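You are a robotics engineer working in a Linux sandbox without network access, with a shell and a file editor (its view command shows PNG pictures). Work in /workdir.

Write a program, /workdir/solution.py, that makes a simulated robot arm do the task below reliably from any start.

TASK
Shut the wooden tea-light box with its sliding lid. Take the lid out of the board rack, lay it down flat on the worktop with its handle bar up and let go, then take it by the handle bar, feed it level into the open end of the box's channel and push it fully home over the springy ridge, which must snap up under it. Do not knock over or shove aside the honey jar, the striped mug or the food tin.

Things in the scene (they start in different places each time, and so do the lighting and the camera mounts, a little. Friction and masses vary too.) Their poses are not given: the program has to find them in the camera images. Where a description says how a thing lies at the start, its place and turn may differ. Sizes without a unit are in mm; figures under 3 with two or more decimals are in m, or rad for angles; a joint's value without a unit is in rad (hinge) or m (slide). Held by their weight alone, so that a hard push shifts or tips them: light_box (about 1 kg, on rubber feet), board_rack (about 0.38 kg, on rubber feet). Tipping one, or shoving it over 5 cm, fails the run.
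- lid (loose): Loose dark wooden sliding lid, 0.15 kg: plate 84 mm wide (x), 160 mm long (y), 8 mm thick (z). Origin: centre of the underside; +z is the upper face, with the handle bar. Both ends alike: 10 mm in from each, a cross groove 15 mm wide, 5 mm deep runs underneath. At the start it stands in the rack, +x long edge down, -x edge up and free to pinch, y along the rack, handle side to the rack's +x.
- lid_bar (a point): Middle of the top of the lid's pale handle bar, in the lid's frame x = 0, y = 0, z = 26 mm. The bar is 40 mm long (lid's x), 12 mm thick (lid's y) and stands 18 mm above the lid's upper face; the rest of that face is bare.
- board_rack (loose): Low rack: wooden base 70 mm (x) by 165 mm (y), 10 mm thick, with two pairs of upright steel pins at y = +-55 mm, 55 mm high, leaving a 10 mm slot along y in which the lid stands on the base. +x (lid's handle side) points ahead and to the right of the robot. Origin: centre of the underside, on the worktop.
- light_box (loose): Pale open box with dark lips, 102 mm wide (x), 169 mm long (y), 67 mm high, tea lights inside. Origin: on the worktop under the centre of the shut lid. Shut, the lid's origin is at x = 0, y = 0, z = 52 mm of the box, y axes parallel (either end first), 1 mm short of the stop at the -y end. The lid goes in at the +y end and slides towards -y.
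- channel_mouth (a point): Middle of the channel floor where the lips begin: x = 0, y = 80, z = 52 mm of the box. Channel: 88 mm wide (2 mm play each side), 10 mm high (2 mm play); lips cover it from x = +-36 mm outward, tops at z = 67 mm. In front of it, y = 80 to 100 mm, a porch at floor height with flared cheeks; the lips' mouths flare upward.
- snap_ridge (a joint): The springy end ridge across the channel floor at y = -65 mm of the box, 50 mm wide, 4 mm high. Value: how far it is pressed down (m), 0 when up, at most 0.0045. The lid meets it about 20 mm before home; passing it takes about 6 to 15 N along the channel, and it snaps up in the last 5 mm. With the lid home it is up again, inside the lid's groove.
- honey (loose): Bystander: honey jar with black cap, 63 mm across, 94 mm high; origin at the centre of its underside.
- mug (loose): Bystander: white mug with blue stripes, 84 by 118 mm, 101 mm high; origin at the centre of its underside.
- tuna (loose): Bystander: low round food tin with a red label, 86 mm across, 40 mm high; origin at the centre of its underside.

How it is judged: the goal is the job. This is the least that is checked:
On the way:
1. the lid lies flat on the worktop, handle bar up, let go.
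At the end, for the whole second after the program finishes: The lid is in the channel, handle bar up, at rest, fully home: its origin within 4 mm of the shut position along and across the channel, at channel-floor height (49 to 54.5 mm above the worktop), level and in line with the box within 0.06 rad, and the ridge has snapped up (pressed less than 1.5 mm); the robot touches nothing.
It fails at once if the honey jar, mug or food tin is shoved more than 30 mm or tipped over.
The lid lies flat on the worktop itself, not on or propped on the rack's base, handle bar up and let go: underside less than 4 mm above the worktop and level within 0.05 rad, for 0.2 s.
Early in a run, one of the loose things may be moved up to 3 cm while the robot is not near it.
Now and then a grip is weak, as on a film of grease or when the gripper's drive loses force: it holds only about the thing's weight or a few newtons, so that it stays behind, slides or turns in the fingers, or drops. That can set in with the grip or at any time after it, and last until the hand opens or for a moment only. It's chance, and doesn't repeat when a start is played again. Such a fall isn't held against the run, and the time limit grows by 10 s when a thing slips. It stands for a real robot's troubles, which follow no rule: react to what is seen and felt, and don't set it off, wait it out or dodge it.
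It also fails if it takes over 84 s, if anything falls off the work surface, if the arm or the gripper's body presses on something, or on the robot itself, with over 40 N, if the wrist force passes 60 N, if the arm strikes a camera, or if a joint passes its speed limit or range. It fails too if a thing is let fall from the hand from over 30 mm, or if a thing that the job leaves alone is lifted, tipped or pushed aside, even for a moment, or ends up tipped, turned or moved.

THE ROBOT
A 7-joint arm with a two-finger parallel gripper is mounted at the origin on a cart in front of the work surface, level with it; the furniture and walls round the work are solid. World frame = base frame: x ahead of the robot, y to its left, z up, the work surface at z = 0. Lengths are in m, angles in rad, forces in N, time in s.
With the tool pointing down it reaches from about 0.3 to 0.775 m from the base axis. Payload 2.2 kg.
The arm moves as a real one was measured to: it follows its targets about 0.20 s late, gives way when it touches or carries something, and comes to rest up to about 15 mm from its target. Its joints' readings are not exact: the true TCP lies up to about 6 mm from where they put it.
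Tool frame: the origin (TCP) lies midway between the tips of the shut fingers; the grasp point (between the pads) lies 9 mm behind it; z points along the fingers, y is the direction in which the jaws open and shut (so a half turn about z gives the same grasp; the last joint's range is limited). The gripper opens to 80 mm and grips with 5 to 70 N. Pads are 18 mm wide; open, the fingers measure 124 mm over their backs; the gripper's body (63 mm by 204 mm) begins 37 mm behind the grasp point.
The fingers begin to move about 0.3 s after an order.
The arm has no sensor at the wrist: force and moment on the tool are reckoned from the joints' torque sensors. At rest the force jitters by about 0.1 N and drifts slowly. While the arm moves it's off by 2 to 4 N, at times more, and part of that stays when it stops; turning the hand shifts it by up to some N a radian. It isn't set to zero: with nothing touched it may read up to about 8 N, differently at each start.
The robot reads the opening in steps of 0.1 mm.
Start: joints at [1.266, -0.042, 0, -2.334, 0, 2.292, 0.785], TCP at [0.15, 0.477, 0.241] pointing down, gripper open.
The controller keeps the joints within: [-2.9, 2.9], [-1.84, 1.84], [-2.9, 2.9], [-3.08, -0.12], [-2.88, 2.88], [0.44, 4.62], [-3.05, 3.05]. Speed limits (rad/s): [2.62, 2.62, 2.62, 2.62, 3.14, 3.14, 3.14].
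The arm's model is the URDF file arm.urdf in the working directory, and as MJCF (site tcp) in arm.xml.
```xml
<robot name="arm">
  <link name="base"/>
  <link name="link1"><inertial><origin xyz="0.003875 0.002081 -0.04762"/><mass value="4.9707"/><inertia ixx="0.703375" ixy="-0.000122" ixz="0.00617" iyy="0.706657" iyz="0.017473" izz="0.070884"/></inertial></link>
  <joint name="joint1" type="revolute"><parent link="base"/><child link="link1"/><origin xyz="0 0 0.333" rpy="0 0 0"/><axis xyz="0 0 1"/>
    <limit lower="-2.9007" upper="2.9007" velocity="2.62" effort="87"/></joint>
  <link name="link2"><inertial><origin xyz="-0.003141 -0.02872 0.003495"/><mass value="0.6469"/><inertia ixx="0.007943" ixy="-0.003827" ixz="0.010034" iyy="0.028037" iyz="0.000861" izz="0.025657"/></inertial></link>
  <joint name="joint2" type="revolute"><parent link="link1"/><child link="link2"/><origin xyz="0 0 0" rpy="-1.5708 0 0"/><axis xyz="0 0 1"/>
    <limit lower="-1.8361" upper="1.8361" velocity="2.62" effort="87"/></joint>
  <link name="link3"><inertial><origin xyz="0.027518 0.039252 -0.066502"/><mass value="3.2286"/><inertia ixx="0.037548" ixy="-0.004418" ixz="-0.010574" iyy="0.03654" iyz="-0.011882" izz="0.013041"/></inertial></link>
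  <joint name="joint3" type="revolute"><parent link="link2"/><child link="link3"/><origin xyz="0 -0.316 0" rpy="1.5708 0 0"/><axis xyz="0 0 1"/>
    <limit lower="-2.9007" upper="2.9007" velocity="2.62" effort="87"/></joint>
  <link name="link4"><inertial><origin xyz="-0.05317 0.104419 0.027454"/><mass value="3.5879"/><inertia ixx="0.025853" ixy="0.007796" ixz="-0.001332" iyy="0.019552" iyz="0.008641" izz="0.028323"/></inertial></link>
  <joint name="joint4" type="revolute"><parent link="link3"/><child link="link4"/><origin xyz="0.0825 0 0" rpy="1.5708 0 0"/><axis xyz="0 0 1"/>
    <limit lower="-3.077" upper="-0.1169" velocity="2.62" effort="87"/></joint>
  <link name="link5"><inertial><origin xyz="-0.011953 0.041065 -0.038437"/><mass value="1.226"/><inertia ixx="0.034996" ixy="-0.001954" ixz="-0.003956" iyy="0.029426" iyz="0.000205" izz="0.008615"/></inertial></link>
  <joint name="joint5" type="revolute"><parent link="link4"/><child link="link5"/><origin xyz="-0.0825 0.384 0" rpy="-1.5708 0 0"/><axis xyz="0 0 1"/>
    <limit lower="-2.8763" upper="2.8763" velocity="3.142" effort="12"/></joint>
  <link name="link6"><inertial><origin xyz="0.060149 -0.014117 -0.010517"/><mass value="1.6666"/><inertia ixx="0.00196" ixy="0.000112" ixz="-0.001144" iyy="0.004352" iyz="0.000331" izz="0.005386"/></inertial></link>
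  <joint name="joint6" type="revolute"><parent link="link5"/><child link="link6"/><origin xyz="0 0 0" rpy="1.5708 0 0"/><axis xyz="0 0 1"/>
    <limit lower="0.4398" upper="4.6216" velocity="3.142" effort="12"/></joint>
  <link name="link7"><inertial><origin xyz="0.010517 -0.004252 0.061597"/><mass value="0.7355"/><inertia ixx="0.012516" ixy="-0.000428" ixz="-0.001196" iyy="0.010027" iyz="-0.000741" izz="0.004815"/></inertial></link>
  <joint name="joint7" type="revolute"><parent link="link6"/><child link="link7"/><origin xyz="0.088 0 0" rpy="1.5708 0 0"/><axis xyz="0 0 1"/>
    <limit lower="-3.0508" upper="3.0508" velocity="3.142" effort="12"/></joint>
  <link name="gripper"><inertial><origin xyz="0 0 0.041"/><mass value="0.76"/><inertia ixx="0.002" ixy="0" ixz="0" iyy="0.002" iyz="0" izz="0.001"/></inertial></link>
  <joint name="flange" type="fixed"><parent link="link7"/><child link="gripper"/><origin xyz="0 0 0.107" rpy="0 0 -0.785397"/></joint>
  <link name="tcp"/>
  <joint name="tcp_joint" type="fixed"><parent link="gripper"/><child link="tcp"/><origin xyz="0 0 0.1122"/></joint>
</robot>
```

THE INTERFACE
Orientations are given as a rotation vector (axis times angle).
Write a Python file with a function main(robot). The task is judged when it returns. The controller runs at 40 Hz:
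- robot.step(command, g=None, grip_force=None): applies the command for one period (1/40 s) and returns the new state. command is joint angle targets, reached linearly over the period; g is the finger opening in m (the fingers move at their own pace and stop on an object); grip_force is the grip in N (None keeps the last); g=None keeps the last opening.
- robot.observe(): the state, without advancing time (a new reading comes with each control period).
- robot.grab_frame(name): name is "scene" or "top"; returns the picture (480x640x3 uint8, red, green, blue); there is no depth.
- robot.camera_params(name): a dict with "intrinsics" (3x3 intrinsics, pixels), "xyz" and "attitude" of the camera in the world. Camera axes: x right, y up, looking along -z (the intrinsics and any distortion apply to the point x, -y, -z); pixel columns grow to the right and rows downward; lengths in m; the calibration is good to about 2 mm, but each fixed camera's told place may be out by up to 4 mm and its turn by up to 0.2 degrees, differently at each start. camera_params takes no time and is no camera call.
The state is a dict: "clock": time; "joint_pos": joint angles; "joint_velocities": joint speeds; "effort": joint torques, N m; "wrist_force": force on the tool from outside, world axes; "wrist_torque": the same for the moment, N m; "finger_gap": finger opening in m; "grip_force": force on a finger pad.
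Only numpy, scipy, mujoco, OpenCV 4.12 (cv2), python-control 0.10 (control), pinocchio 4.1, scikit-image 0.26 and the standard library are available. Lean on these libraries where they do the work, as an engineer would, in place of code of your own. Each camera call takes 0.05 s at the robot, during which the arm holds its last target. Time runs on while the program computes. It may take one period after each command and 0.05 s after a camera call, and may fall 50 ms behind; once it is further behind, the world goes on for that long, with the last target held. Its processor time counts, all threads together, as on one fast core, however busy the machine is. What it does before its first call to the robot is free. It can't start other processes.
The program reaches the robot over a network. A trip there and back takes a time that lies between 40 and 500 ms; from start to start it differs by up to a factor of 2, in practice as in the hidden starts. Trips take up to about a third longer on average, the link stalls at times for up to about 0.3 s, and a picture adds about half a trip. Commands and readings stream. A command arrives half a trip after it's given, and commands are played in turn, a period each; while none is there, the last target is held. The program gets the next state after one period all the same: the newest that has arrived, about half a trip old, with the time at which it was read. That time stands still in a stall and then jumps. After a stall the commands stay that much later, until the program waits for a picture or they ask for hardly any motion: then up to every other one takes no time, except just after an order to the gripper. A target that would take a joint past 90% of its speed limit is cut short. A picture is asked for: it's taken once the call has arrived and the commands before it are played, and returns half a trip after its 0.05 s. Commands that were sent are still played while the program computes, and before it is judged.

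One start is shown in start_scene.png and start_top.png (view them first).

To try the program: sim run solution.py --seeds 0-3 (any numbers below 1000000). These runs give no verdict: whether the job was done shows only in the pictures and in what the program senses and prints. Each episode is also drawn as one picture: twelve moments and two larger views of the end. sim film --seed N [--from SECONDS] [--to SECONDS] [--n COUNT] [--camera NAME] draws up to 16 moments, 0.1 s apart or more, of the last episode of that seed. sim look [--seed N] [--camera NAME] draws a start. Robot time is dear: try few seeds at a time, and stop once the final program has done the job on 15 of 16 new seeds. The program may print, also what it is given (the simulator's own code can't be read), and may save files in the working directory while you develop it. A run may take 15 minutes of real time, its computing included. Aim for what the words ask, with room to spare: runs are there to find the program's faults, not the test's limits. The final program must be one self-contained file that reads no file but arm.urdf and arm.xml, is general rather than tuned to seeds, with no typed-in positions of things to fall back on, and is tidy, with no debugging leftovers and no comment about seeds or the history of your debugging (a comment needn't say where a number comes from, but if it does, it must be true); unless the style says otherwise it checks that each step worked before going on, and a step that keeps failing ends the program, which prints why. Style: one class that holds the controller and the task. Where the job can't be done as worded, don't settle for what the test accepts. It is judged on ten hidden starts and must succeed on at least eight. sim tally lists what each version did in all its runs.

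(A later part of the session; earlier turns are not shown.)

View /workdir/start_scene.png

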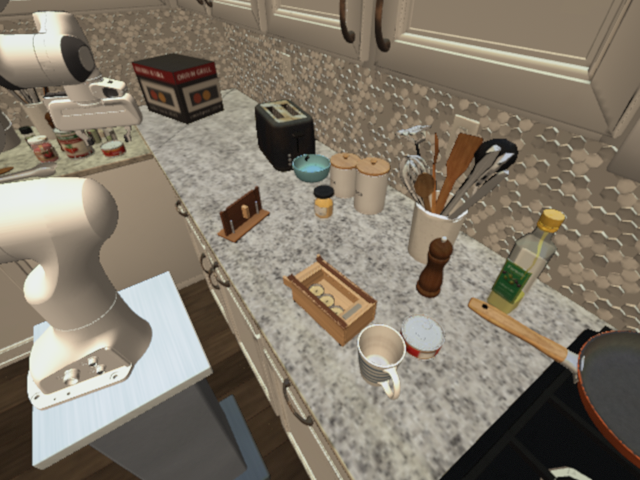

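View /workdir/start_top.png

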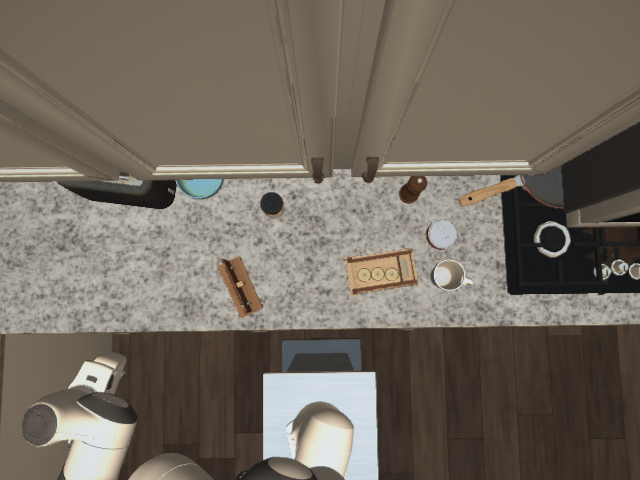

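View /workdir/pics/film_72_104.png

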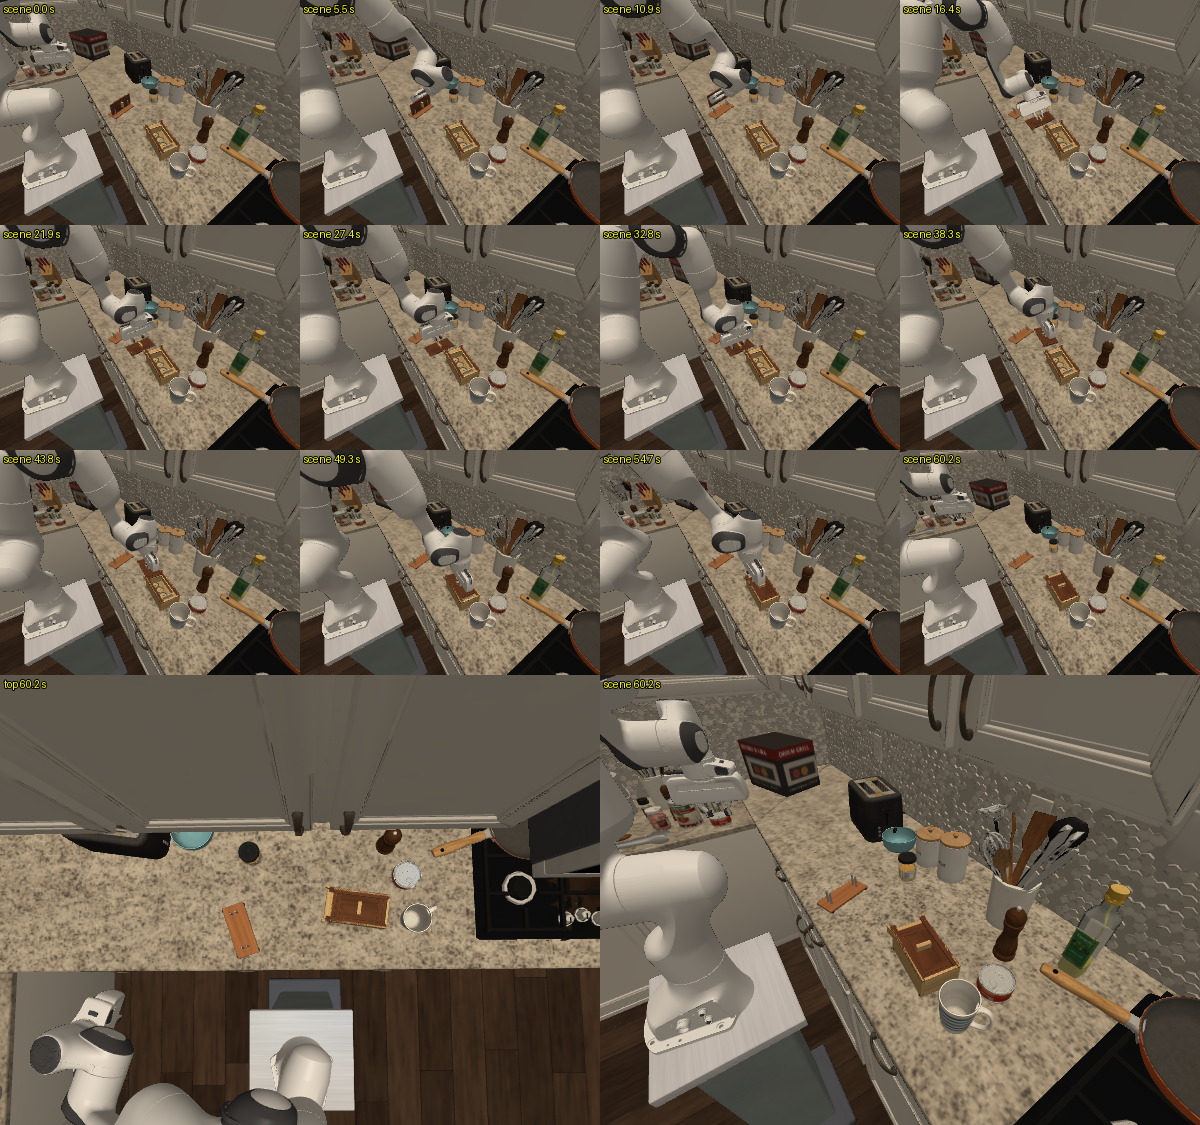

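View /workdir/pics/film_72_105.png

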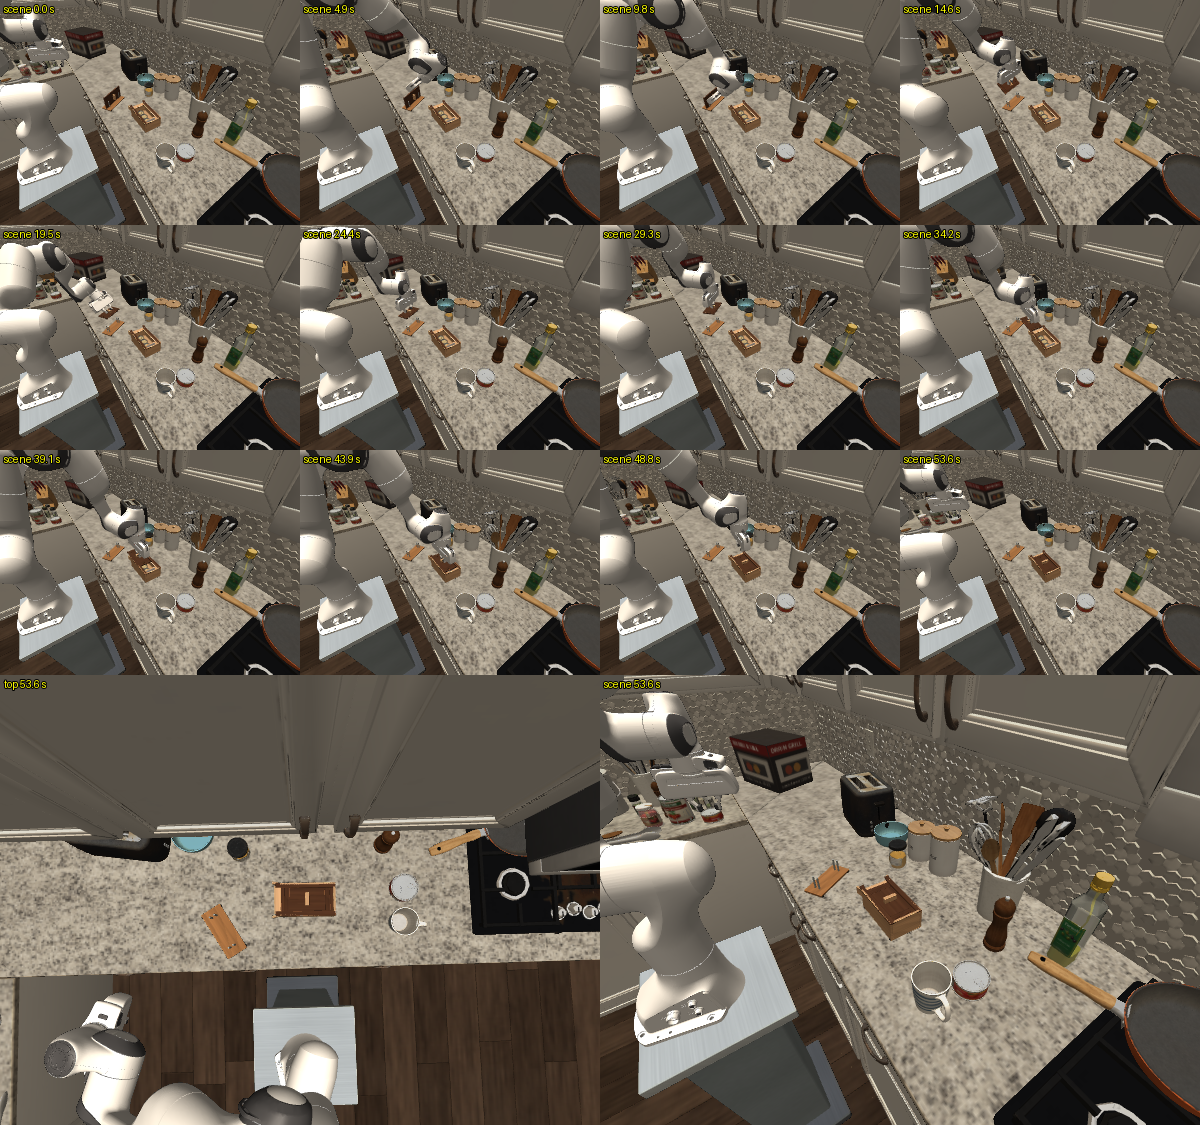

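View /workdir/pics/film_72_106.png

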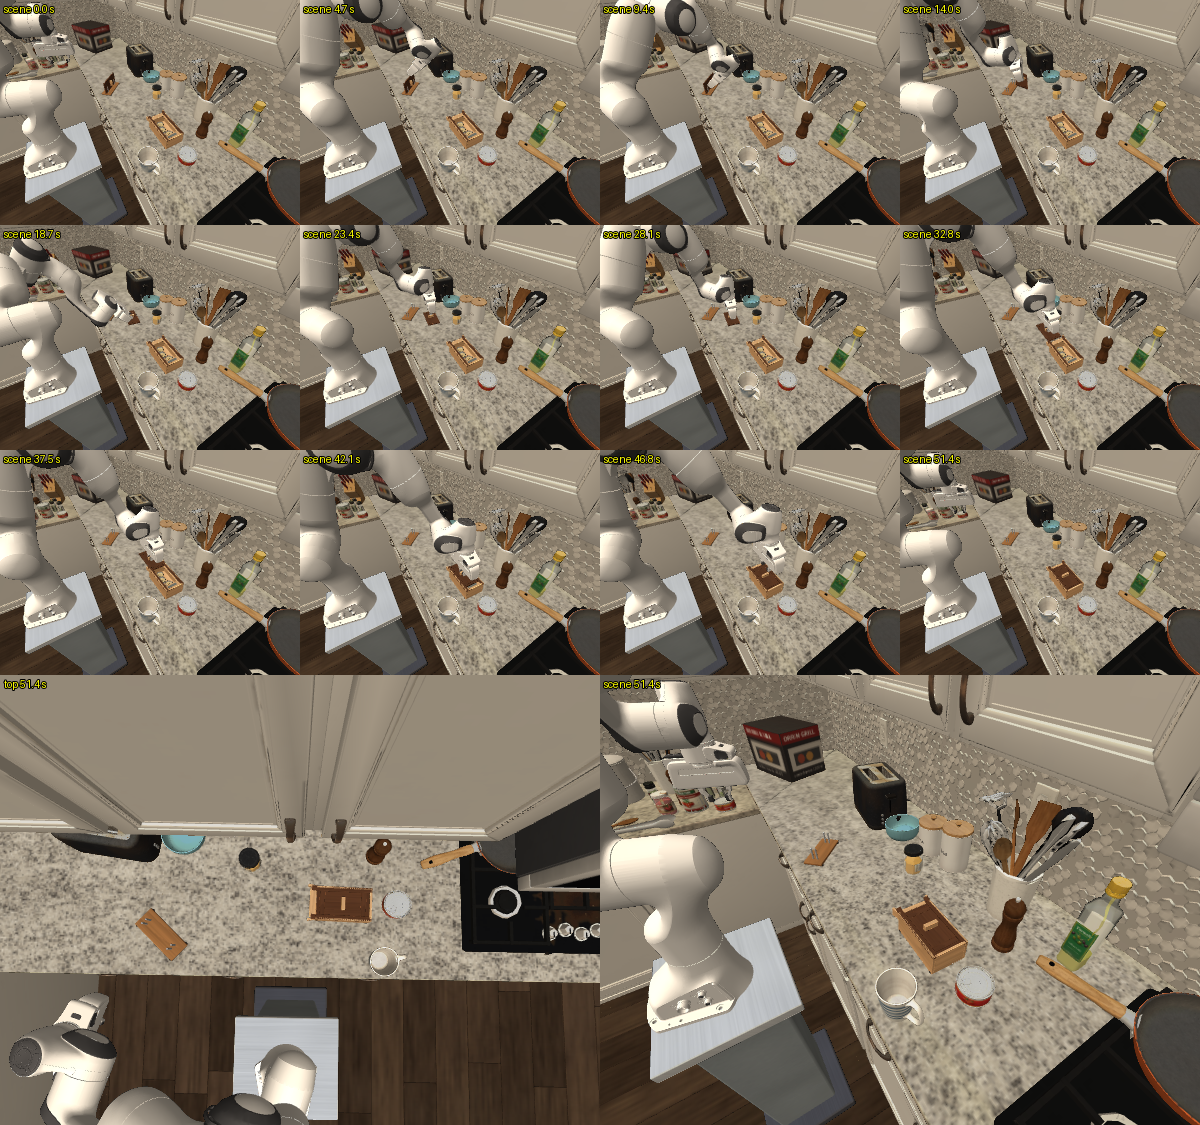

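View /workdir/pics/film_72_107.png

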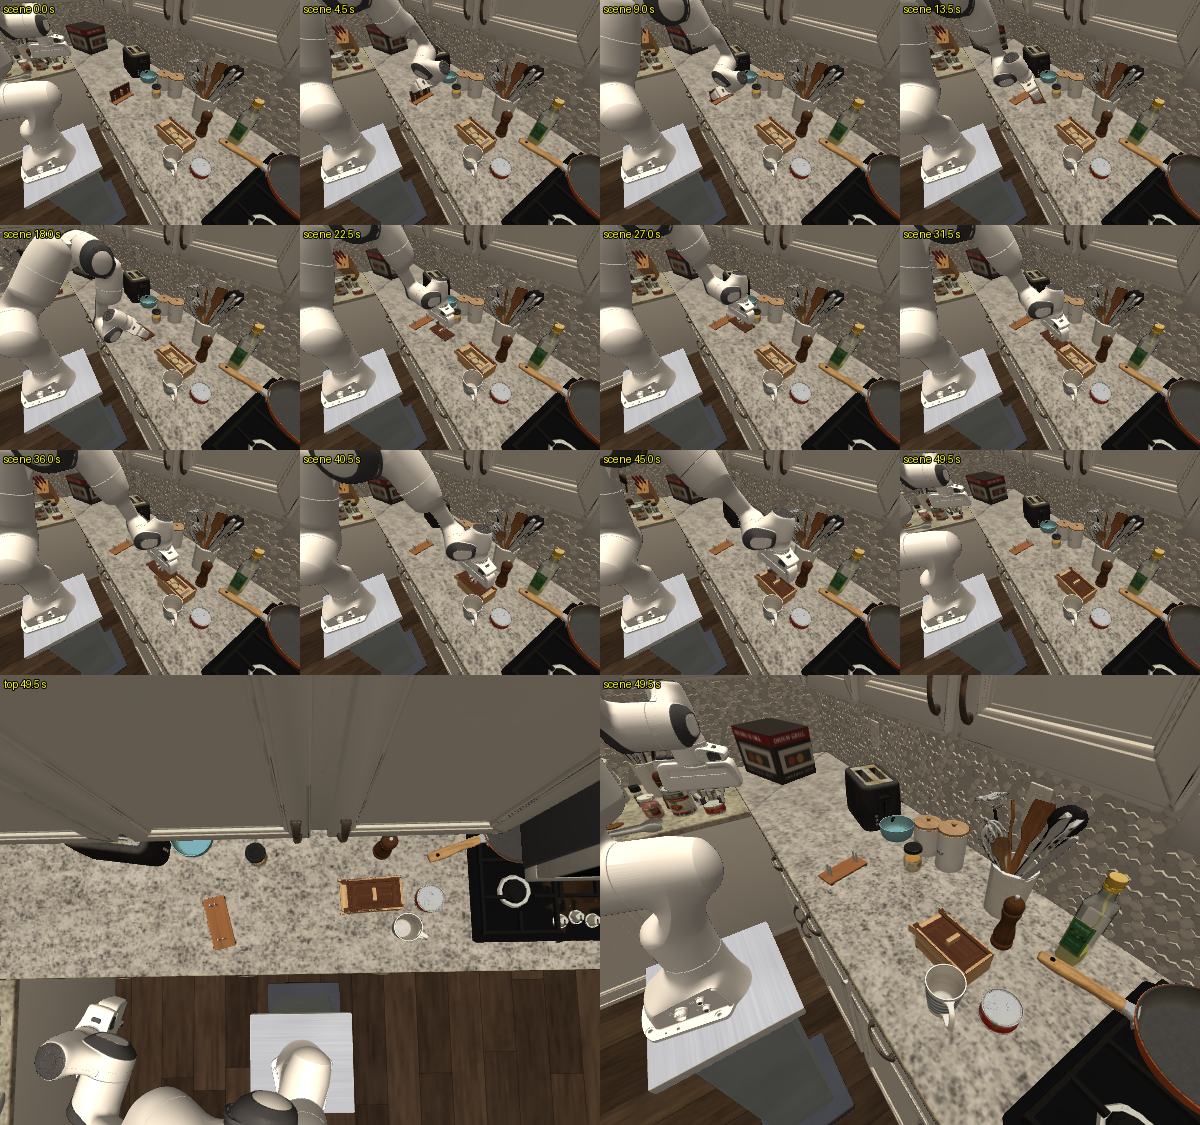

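```bash
cd /workdir && sim run solution.py --seeds 108-111 | tee v3.txt; sim tally | tail -1
```

```text
seed 108: ran (49.13 s, 1.42 s of it while the program computed)
  peaks (forces smoothed over 0.04 s; joint_speed as a share of its limit): {'wrist_N': 32.07, 'joint_speed': 0.54}
  printed:
      0.3 s: the lid is to be laid flat
     20.0 s: the lid is ready to feed
     47.7 s: the box is shut
seed 109: ran (50.96 s, 2.54 s of it while the program computed)
  peaks (forces smoothed over 0.04 s; joint_speed as a share of its limit): {'wrist_N': 31.49, 'joint_speed': 0.59}
  printed:
      0.2 s: the lid is to be laid flat
     19.9 s: the lid is ready to feed
     48.6 s: the box is shut
seed 110: ran (48.52 s, 1.98 s of it while the program computed)
  peaks (forces smoothed over 0.04 s; joint_speed as a share of its limit): {'wrist_N': 31.94, 'joint_speed': 0.51}
  printed:
      0.3 s: the lid is to be laid flat
     18.6 s: the lid is ready to feed
     47.1 s: the box is shut
seed 111: ran (49.93 s, 1.58 s of it while the program computed)
  peaks (forces smoothed over 0.04 s; joint_speed as a share of its limit): {'wrist_N': 33.79, 'joint_speed': 0.53}
  printed:
      0.3 s: the lid is to be laid flat
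     20.4 s: the lid is ready to feed
     48.5 s: the box is shut
seed 108 drawn, picture: /workdir/pics/film_76_108.png
seed 109 drawn, picture: /workdir/pics/film_76_109.png
seed 110 drawn, picture: /workdir/pics/film_76_110.png
seed 111 drawn, picture: /workdir/pics/film_76_111.png
4 run
version 11, solution.py as it stands: 12 runs, on seeds 100-111; peak wrist force 34 N, highest fall 0 mm, largest shift of a thing to be left alone 3 mm
```

View /workdir/pics/film_76_108.png

View /workdir/pics/film_76_109.png

View /workdir/pics/film_76_110.png

View /workdir/pics/film_76_111.png

```bash
cd /workdir && sim tally | tail -2; ls v*.txt
```

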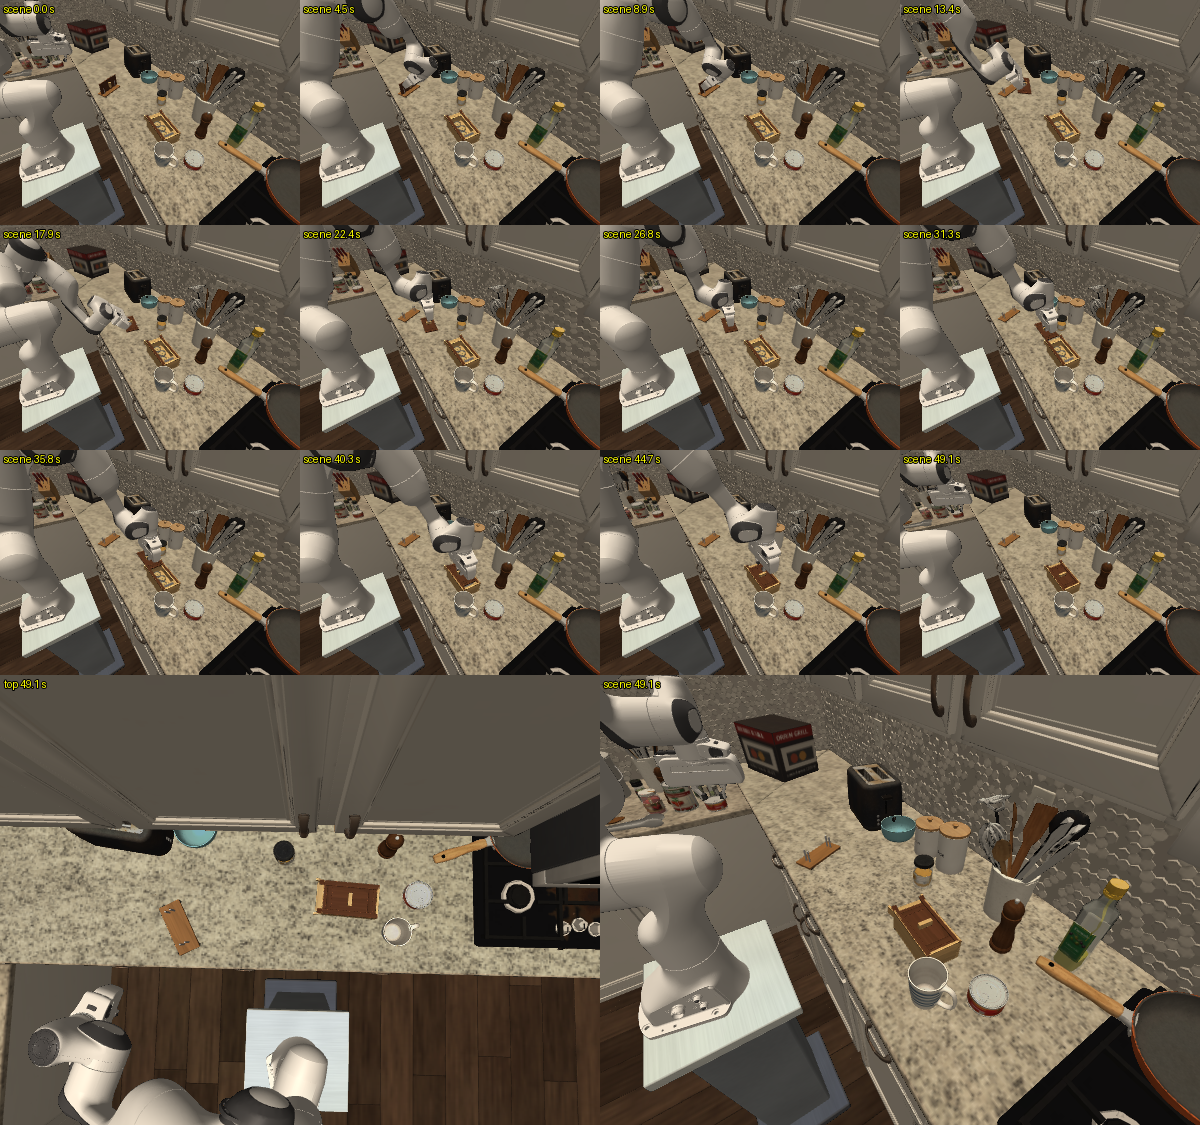

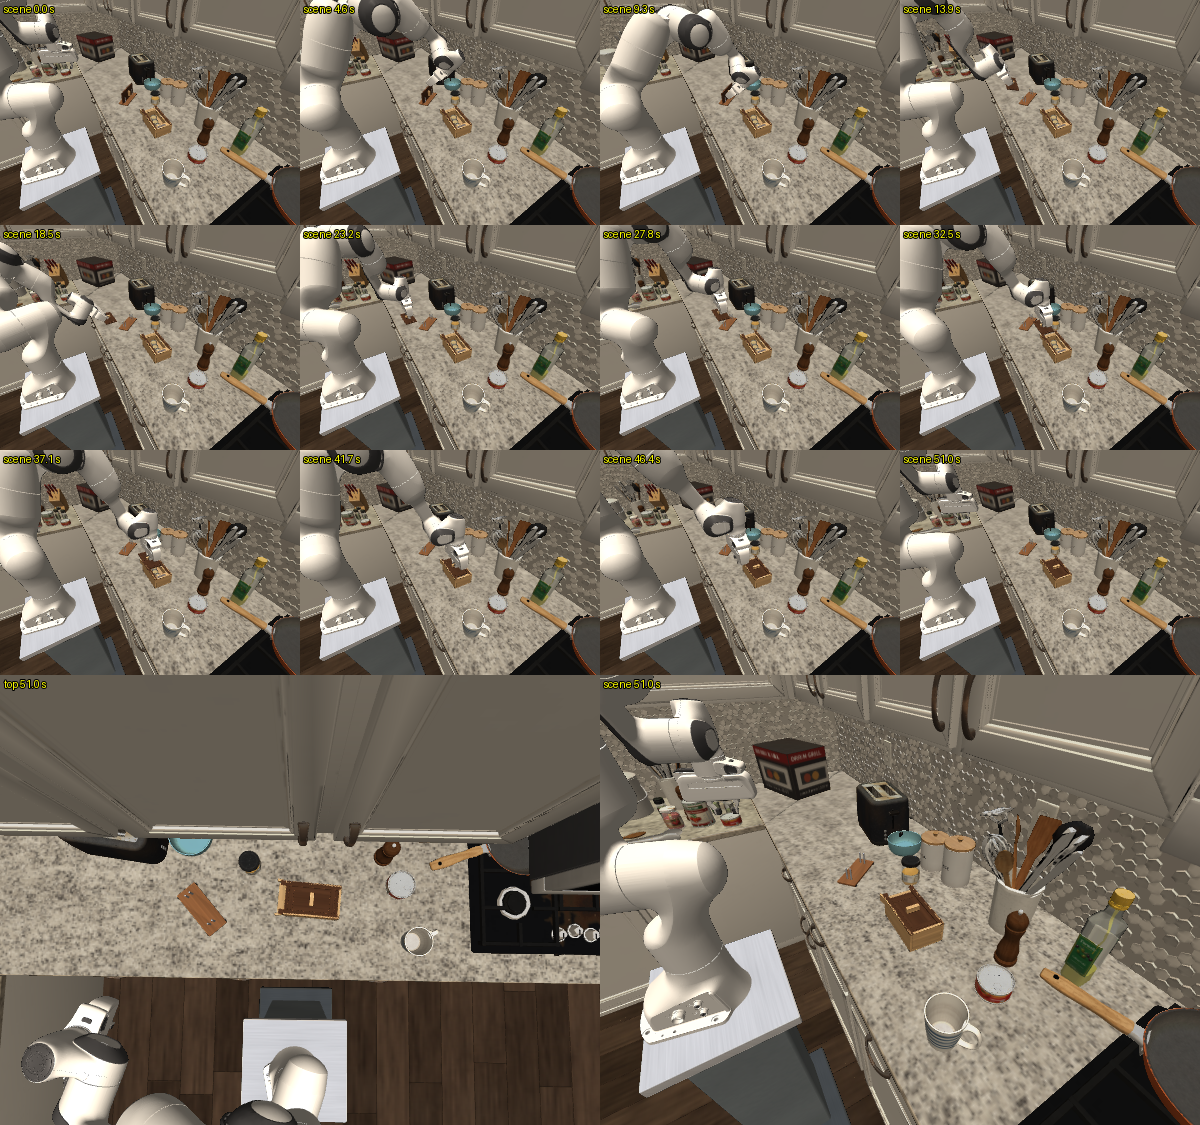

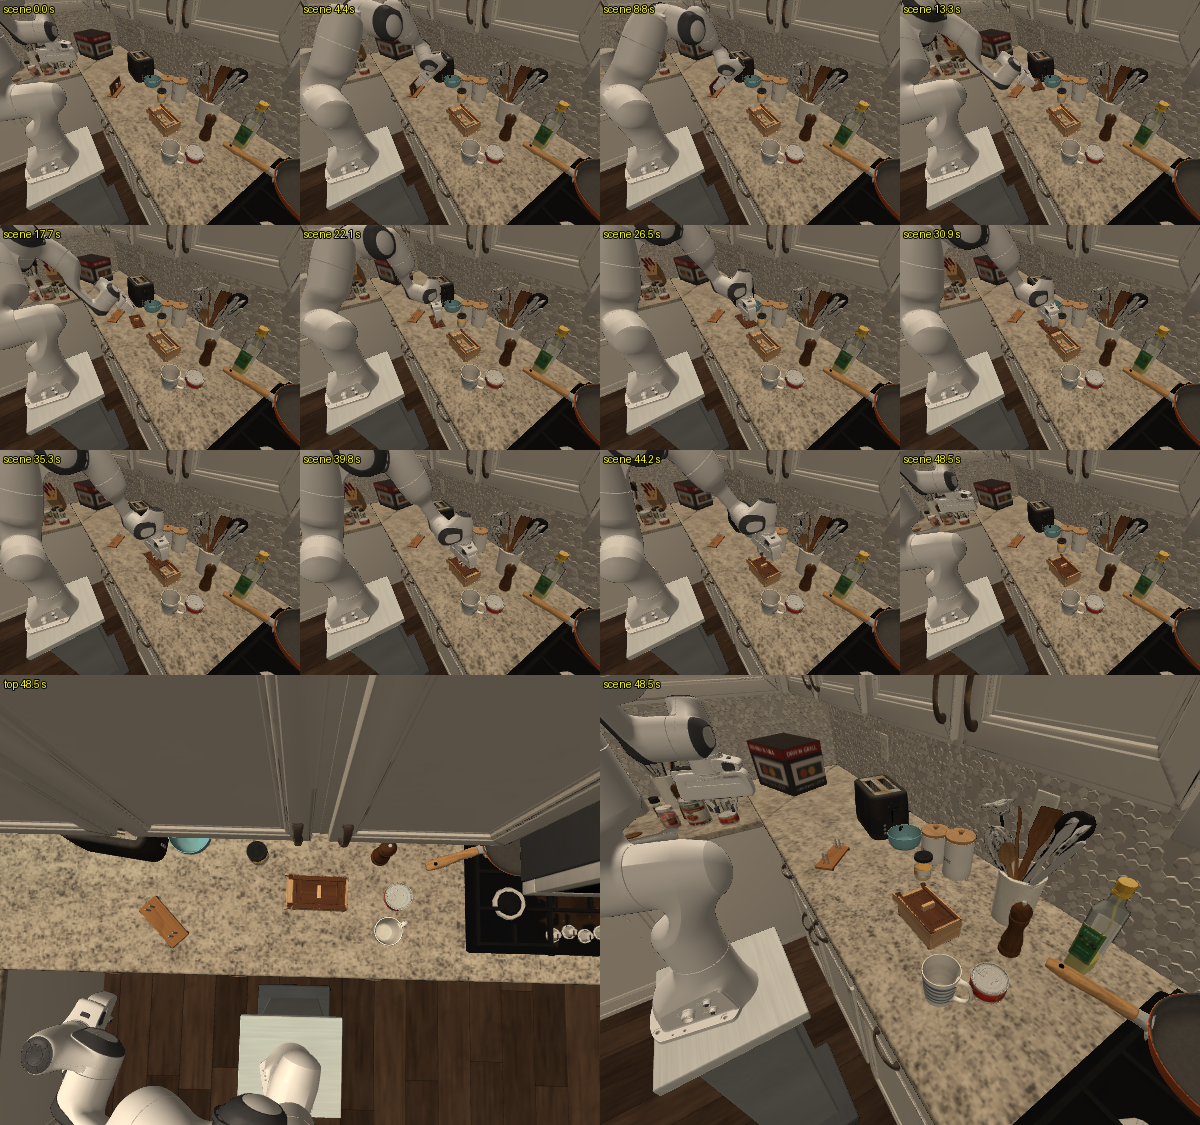

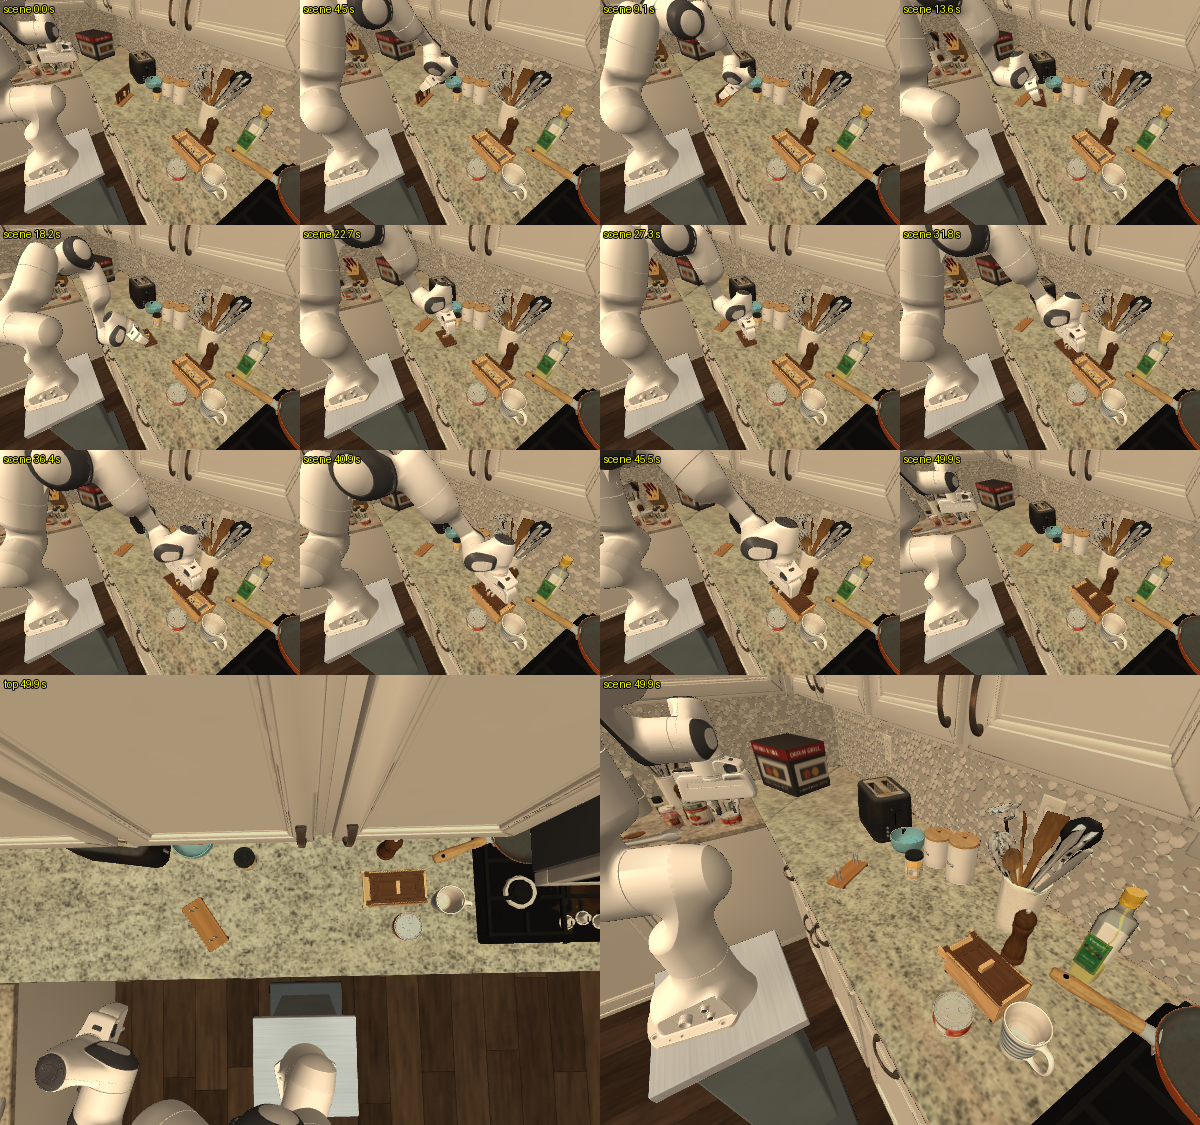

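```text
version 10, inj.py: 4 runs, on seeds 23-25; peak wrist force 34 N, highest fall 0 mm, largest shift of a thing to be left alone 25 mm
version 11, solution.py as it stands: 12 runs, on seeds 100-111; peak wrist force 34 N, highest fall 0 mm, largest shift of a thing to be left alone 3 mm
v1.txt
v2.txt
v3.txt
```

```bash
cd /workdir && sim run solution.py --seeds 112-115 | tee v4.txt; sim tally | tail -1
```

```text
seed 112: ran (48.91 s, 1.52 s of it while the program computed)
  peaks (forces smoothed over 0.04 s; joint_speed as a share of its limit): {'wrist_N': 33.08, 'joint_speed': 0.52}
  printed:
      0.3 s: the lid is to be laid flat
     19.4 s: the lid is ready to feed
     47.5 s: the box is shut
seed 113: ran (50.71 s, 1.93 s of it while the program computed)
  peaks (forces smoothed over 0.04 s; joint_speed as a share of its limit): {'wrist_N': 31.57, 'joint_speed': 0.52}
  printed:
      0.2 s: the lid is to be laid flat
     19.9 s: the lid is ready to feed
     49.3 s: the box is shut
seed 114: ran (50.43 s, 1.89 s of it while the program computed)
  peaks (forces smoothed over 0.04 s; joint_speed as a share of its limit): {'wrist_N': 31.44, 'joint_speed': 0.49}
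  printed:
      0.2 s: the lid is to be laid flat
     19.3 s: the lid is ready to feed
     49.0 s: the box is shut
seed 115: ran (52.63 s, 1.91 s of it while the program computed)
  peaks (forces smoothed over 0.04 s; joint_speed as a share of its limit): {'wrist_N': 33.43, 'joint_speed': 0.5}
  printed:
      0.3 s: the lid is to be laid flat
     21.0 s: the lid is ready to feed
     51.2 s: the box is shut
seed 112 drawn, picture: /workdir/pics/film_80_112.png
seed 113 drawn, picture: /workdir/pics/film_80_113.png
seed 114 drawn, picture: /workdir/pics/film_80_114.png
seed 115 drawn, picture: /workdir/pics/film_80_115.png
4 run
version 11, solution.py as it stands: 16 runs, on seeds 100-115; peak wrist force 34 N, highest fall 0 mm, largest shift of a thing to be left alone 3 mm
```

View /workdir/pics/film_80_112.png

View /workdir/pics/film_80_113.png

View /workdir/pics/film_80_114.png

View /workdir/pics/film_80_115.png

```bash
cd /workdir && grep -nE "open\(|pickle|print\(|from_xml|TODO|debug|[Ss]eed" solution.py; sim tally | tail -1
```

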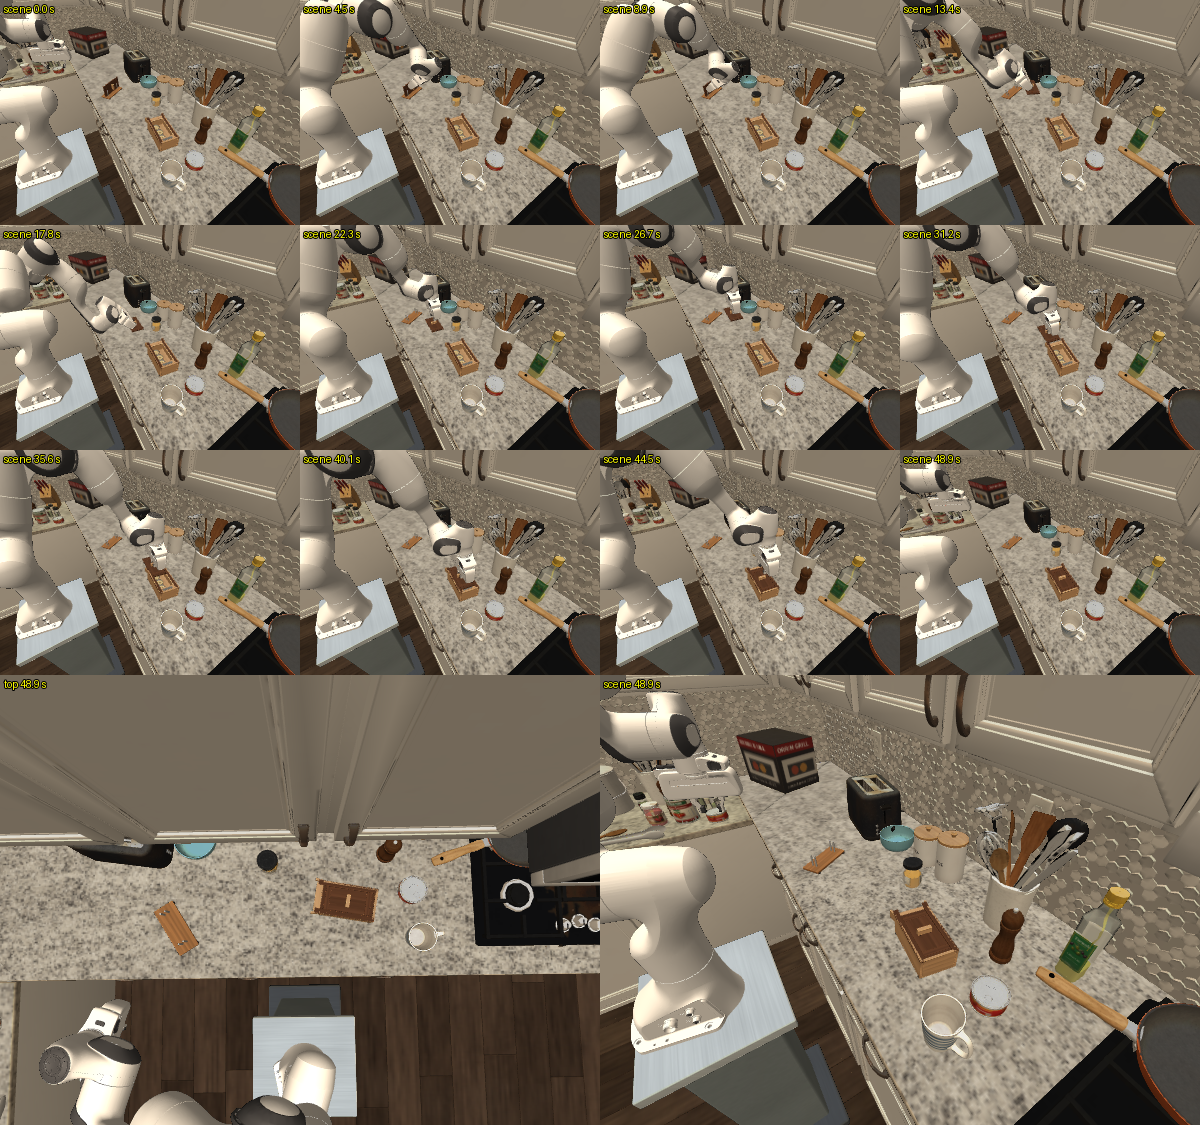

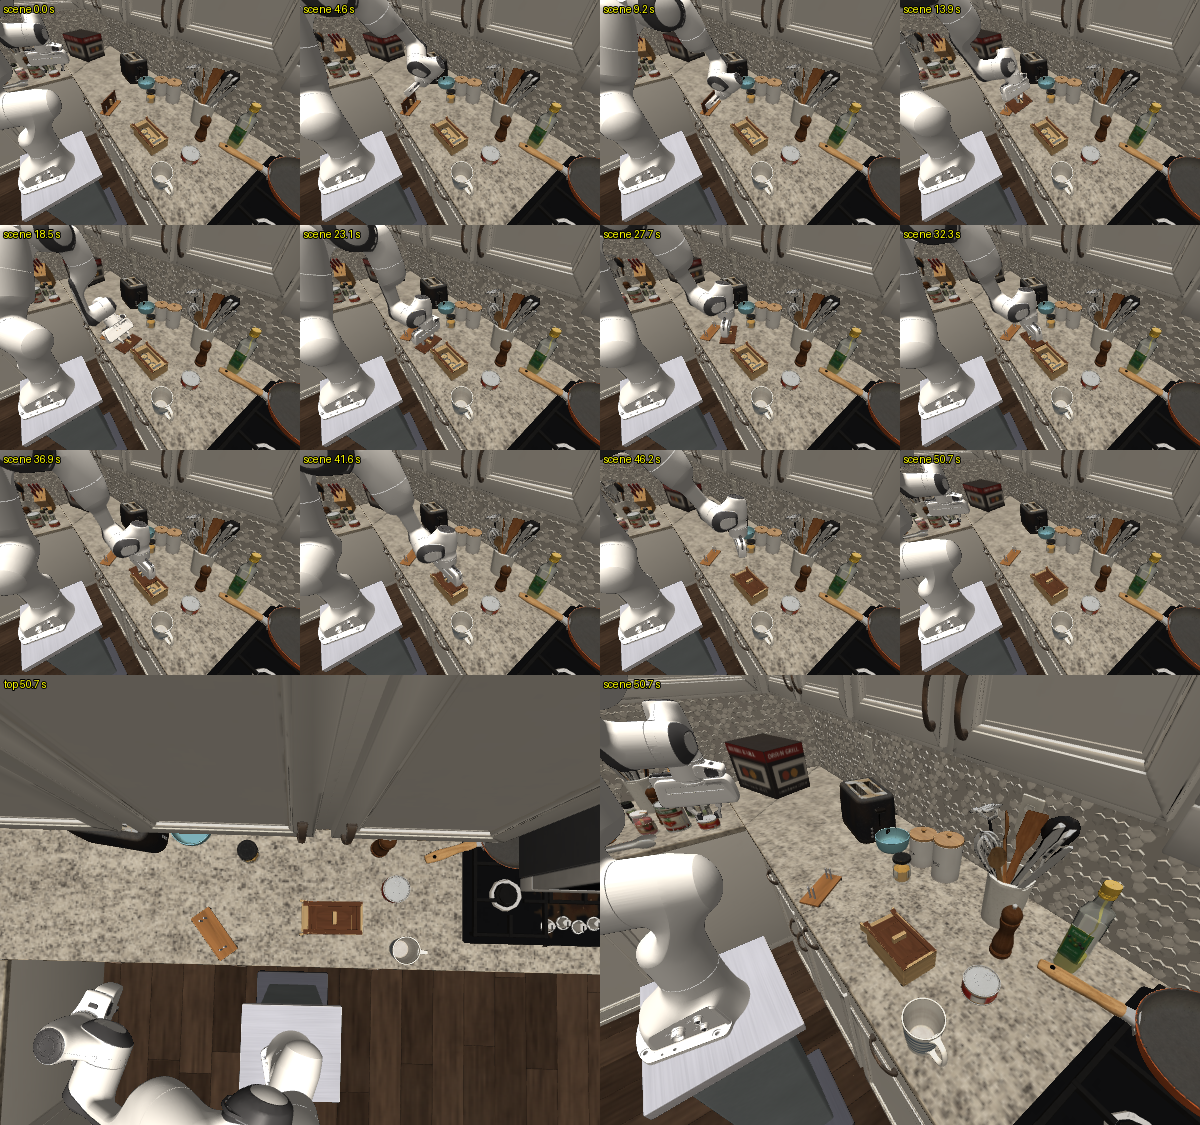

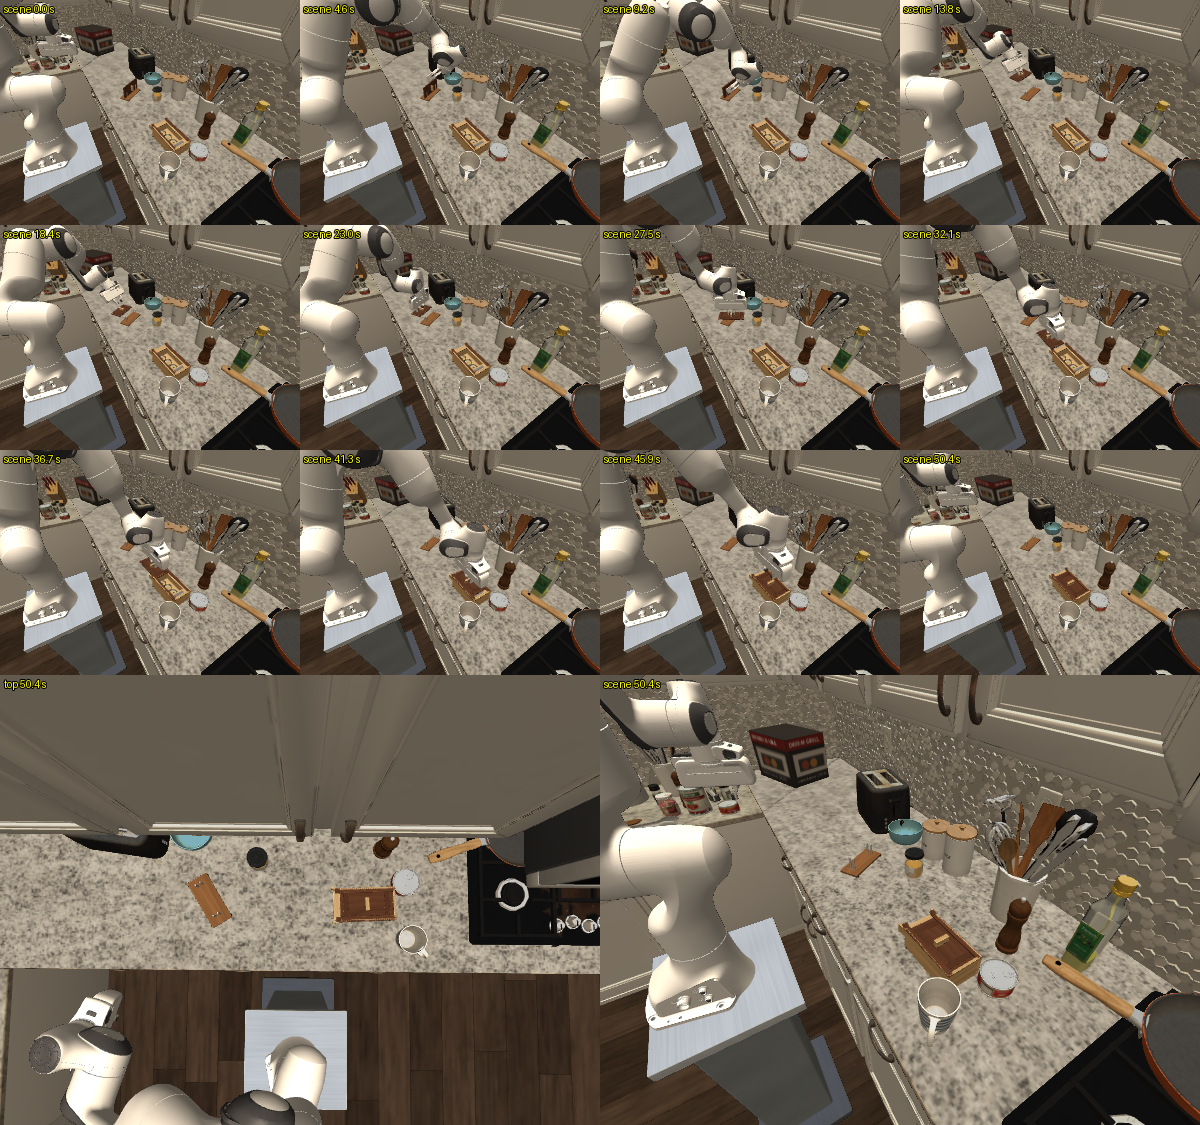

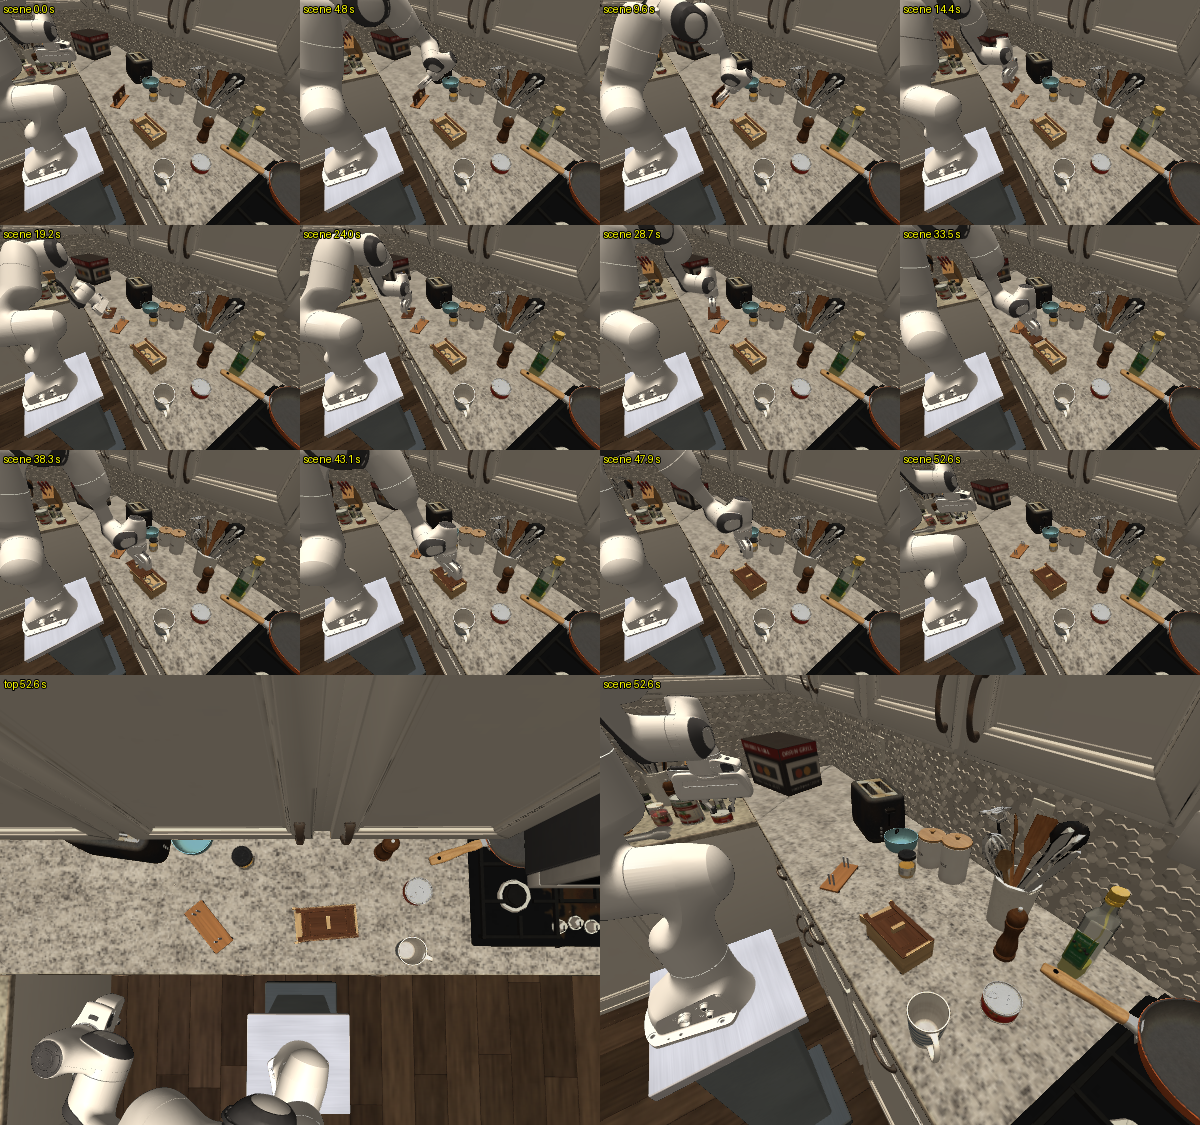

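```text
477:        self.model = mujoco.MjModel.from_xml_path("arm.xml")
918:            seed = EASY_POSTURE + np.arctan2(hover[1, 3], hover[0, 3]) * np.eye(7)[0]
919:            seed[6] = wrap(seed[6] + yaw_of(self.fk(seed)) - yaw_of(hover))
920:            q = self.ik(hover, seed, relax=25)
1316:        print(f"{self.state['clock']:5.1f} s: {message}")
1323:        print(f"Giving up: {reason}")
version 11, solution.py as it stands: 16 runs, on seeds 100-115; peak wrist force 34 N, highest fall 0 mm, largest shift of a thing to be left alone 3 mm
```

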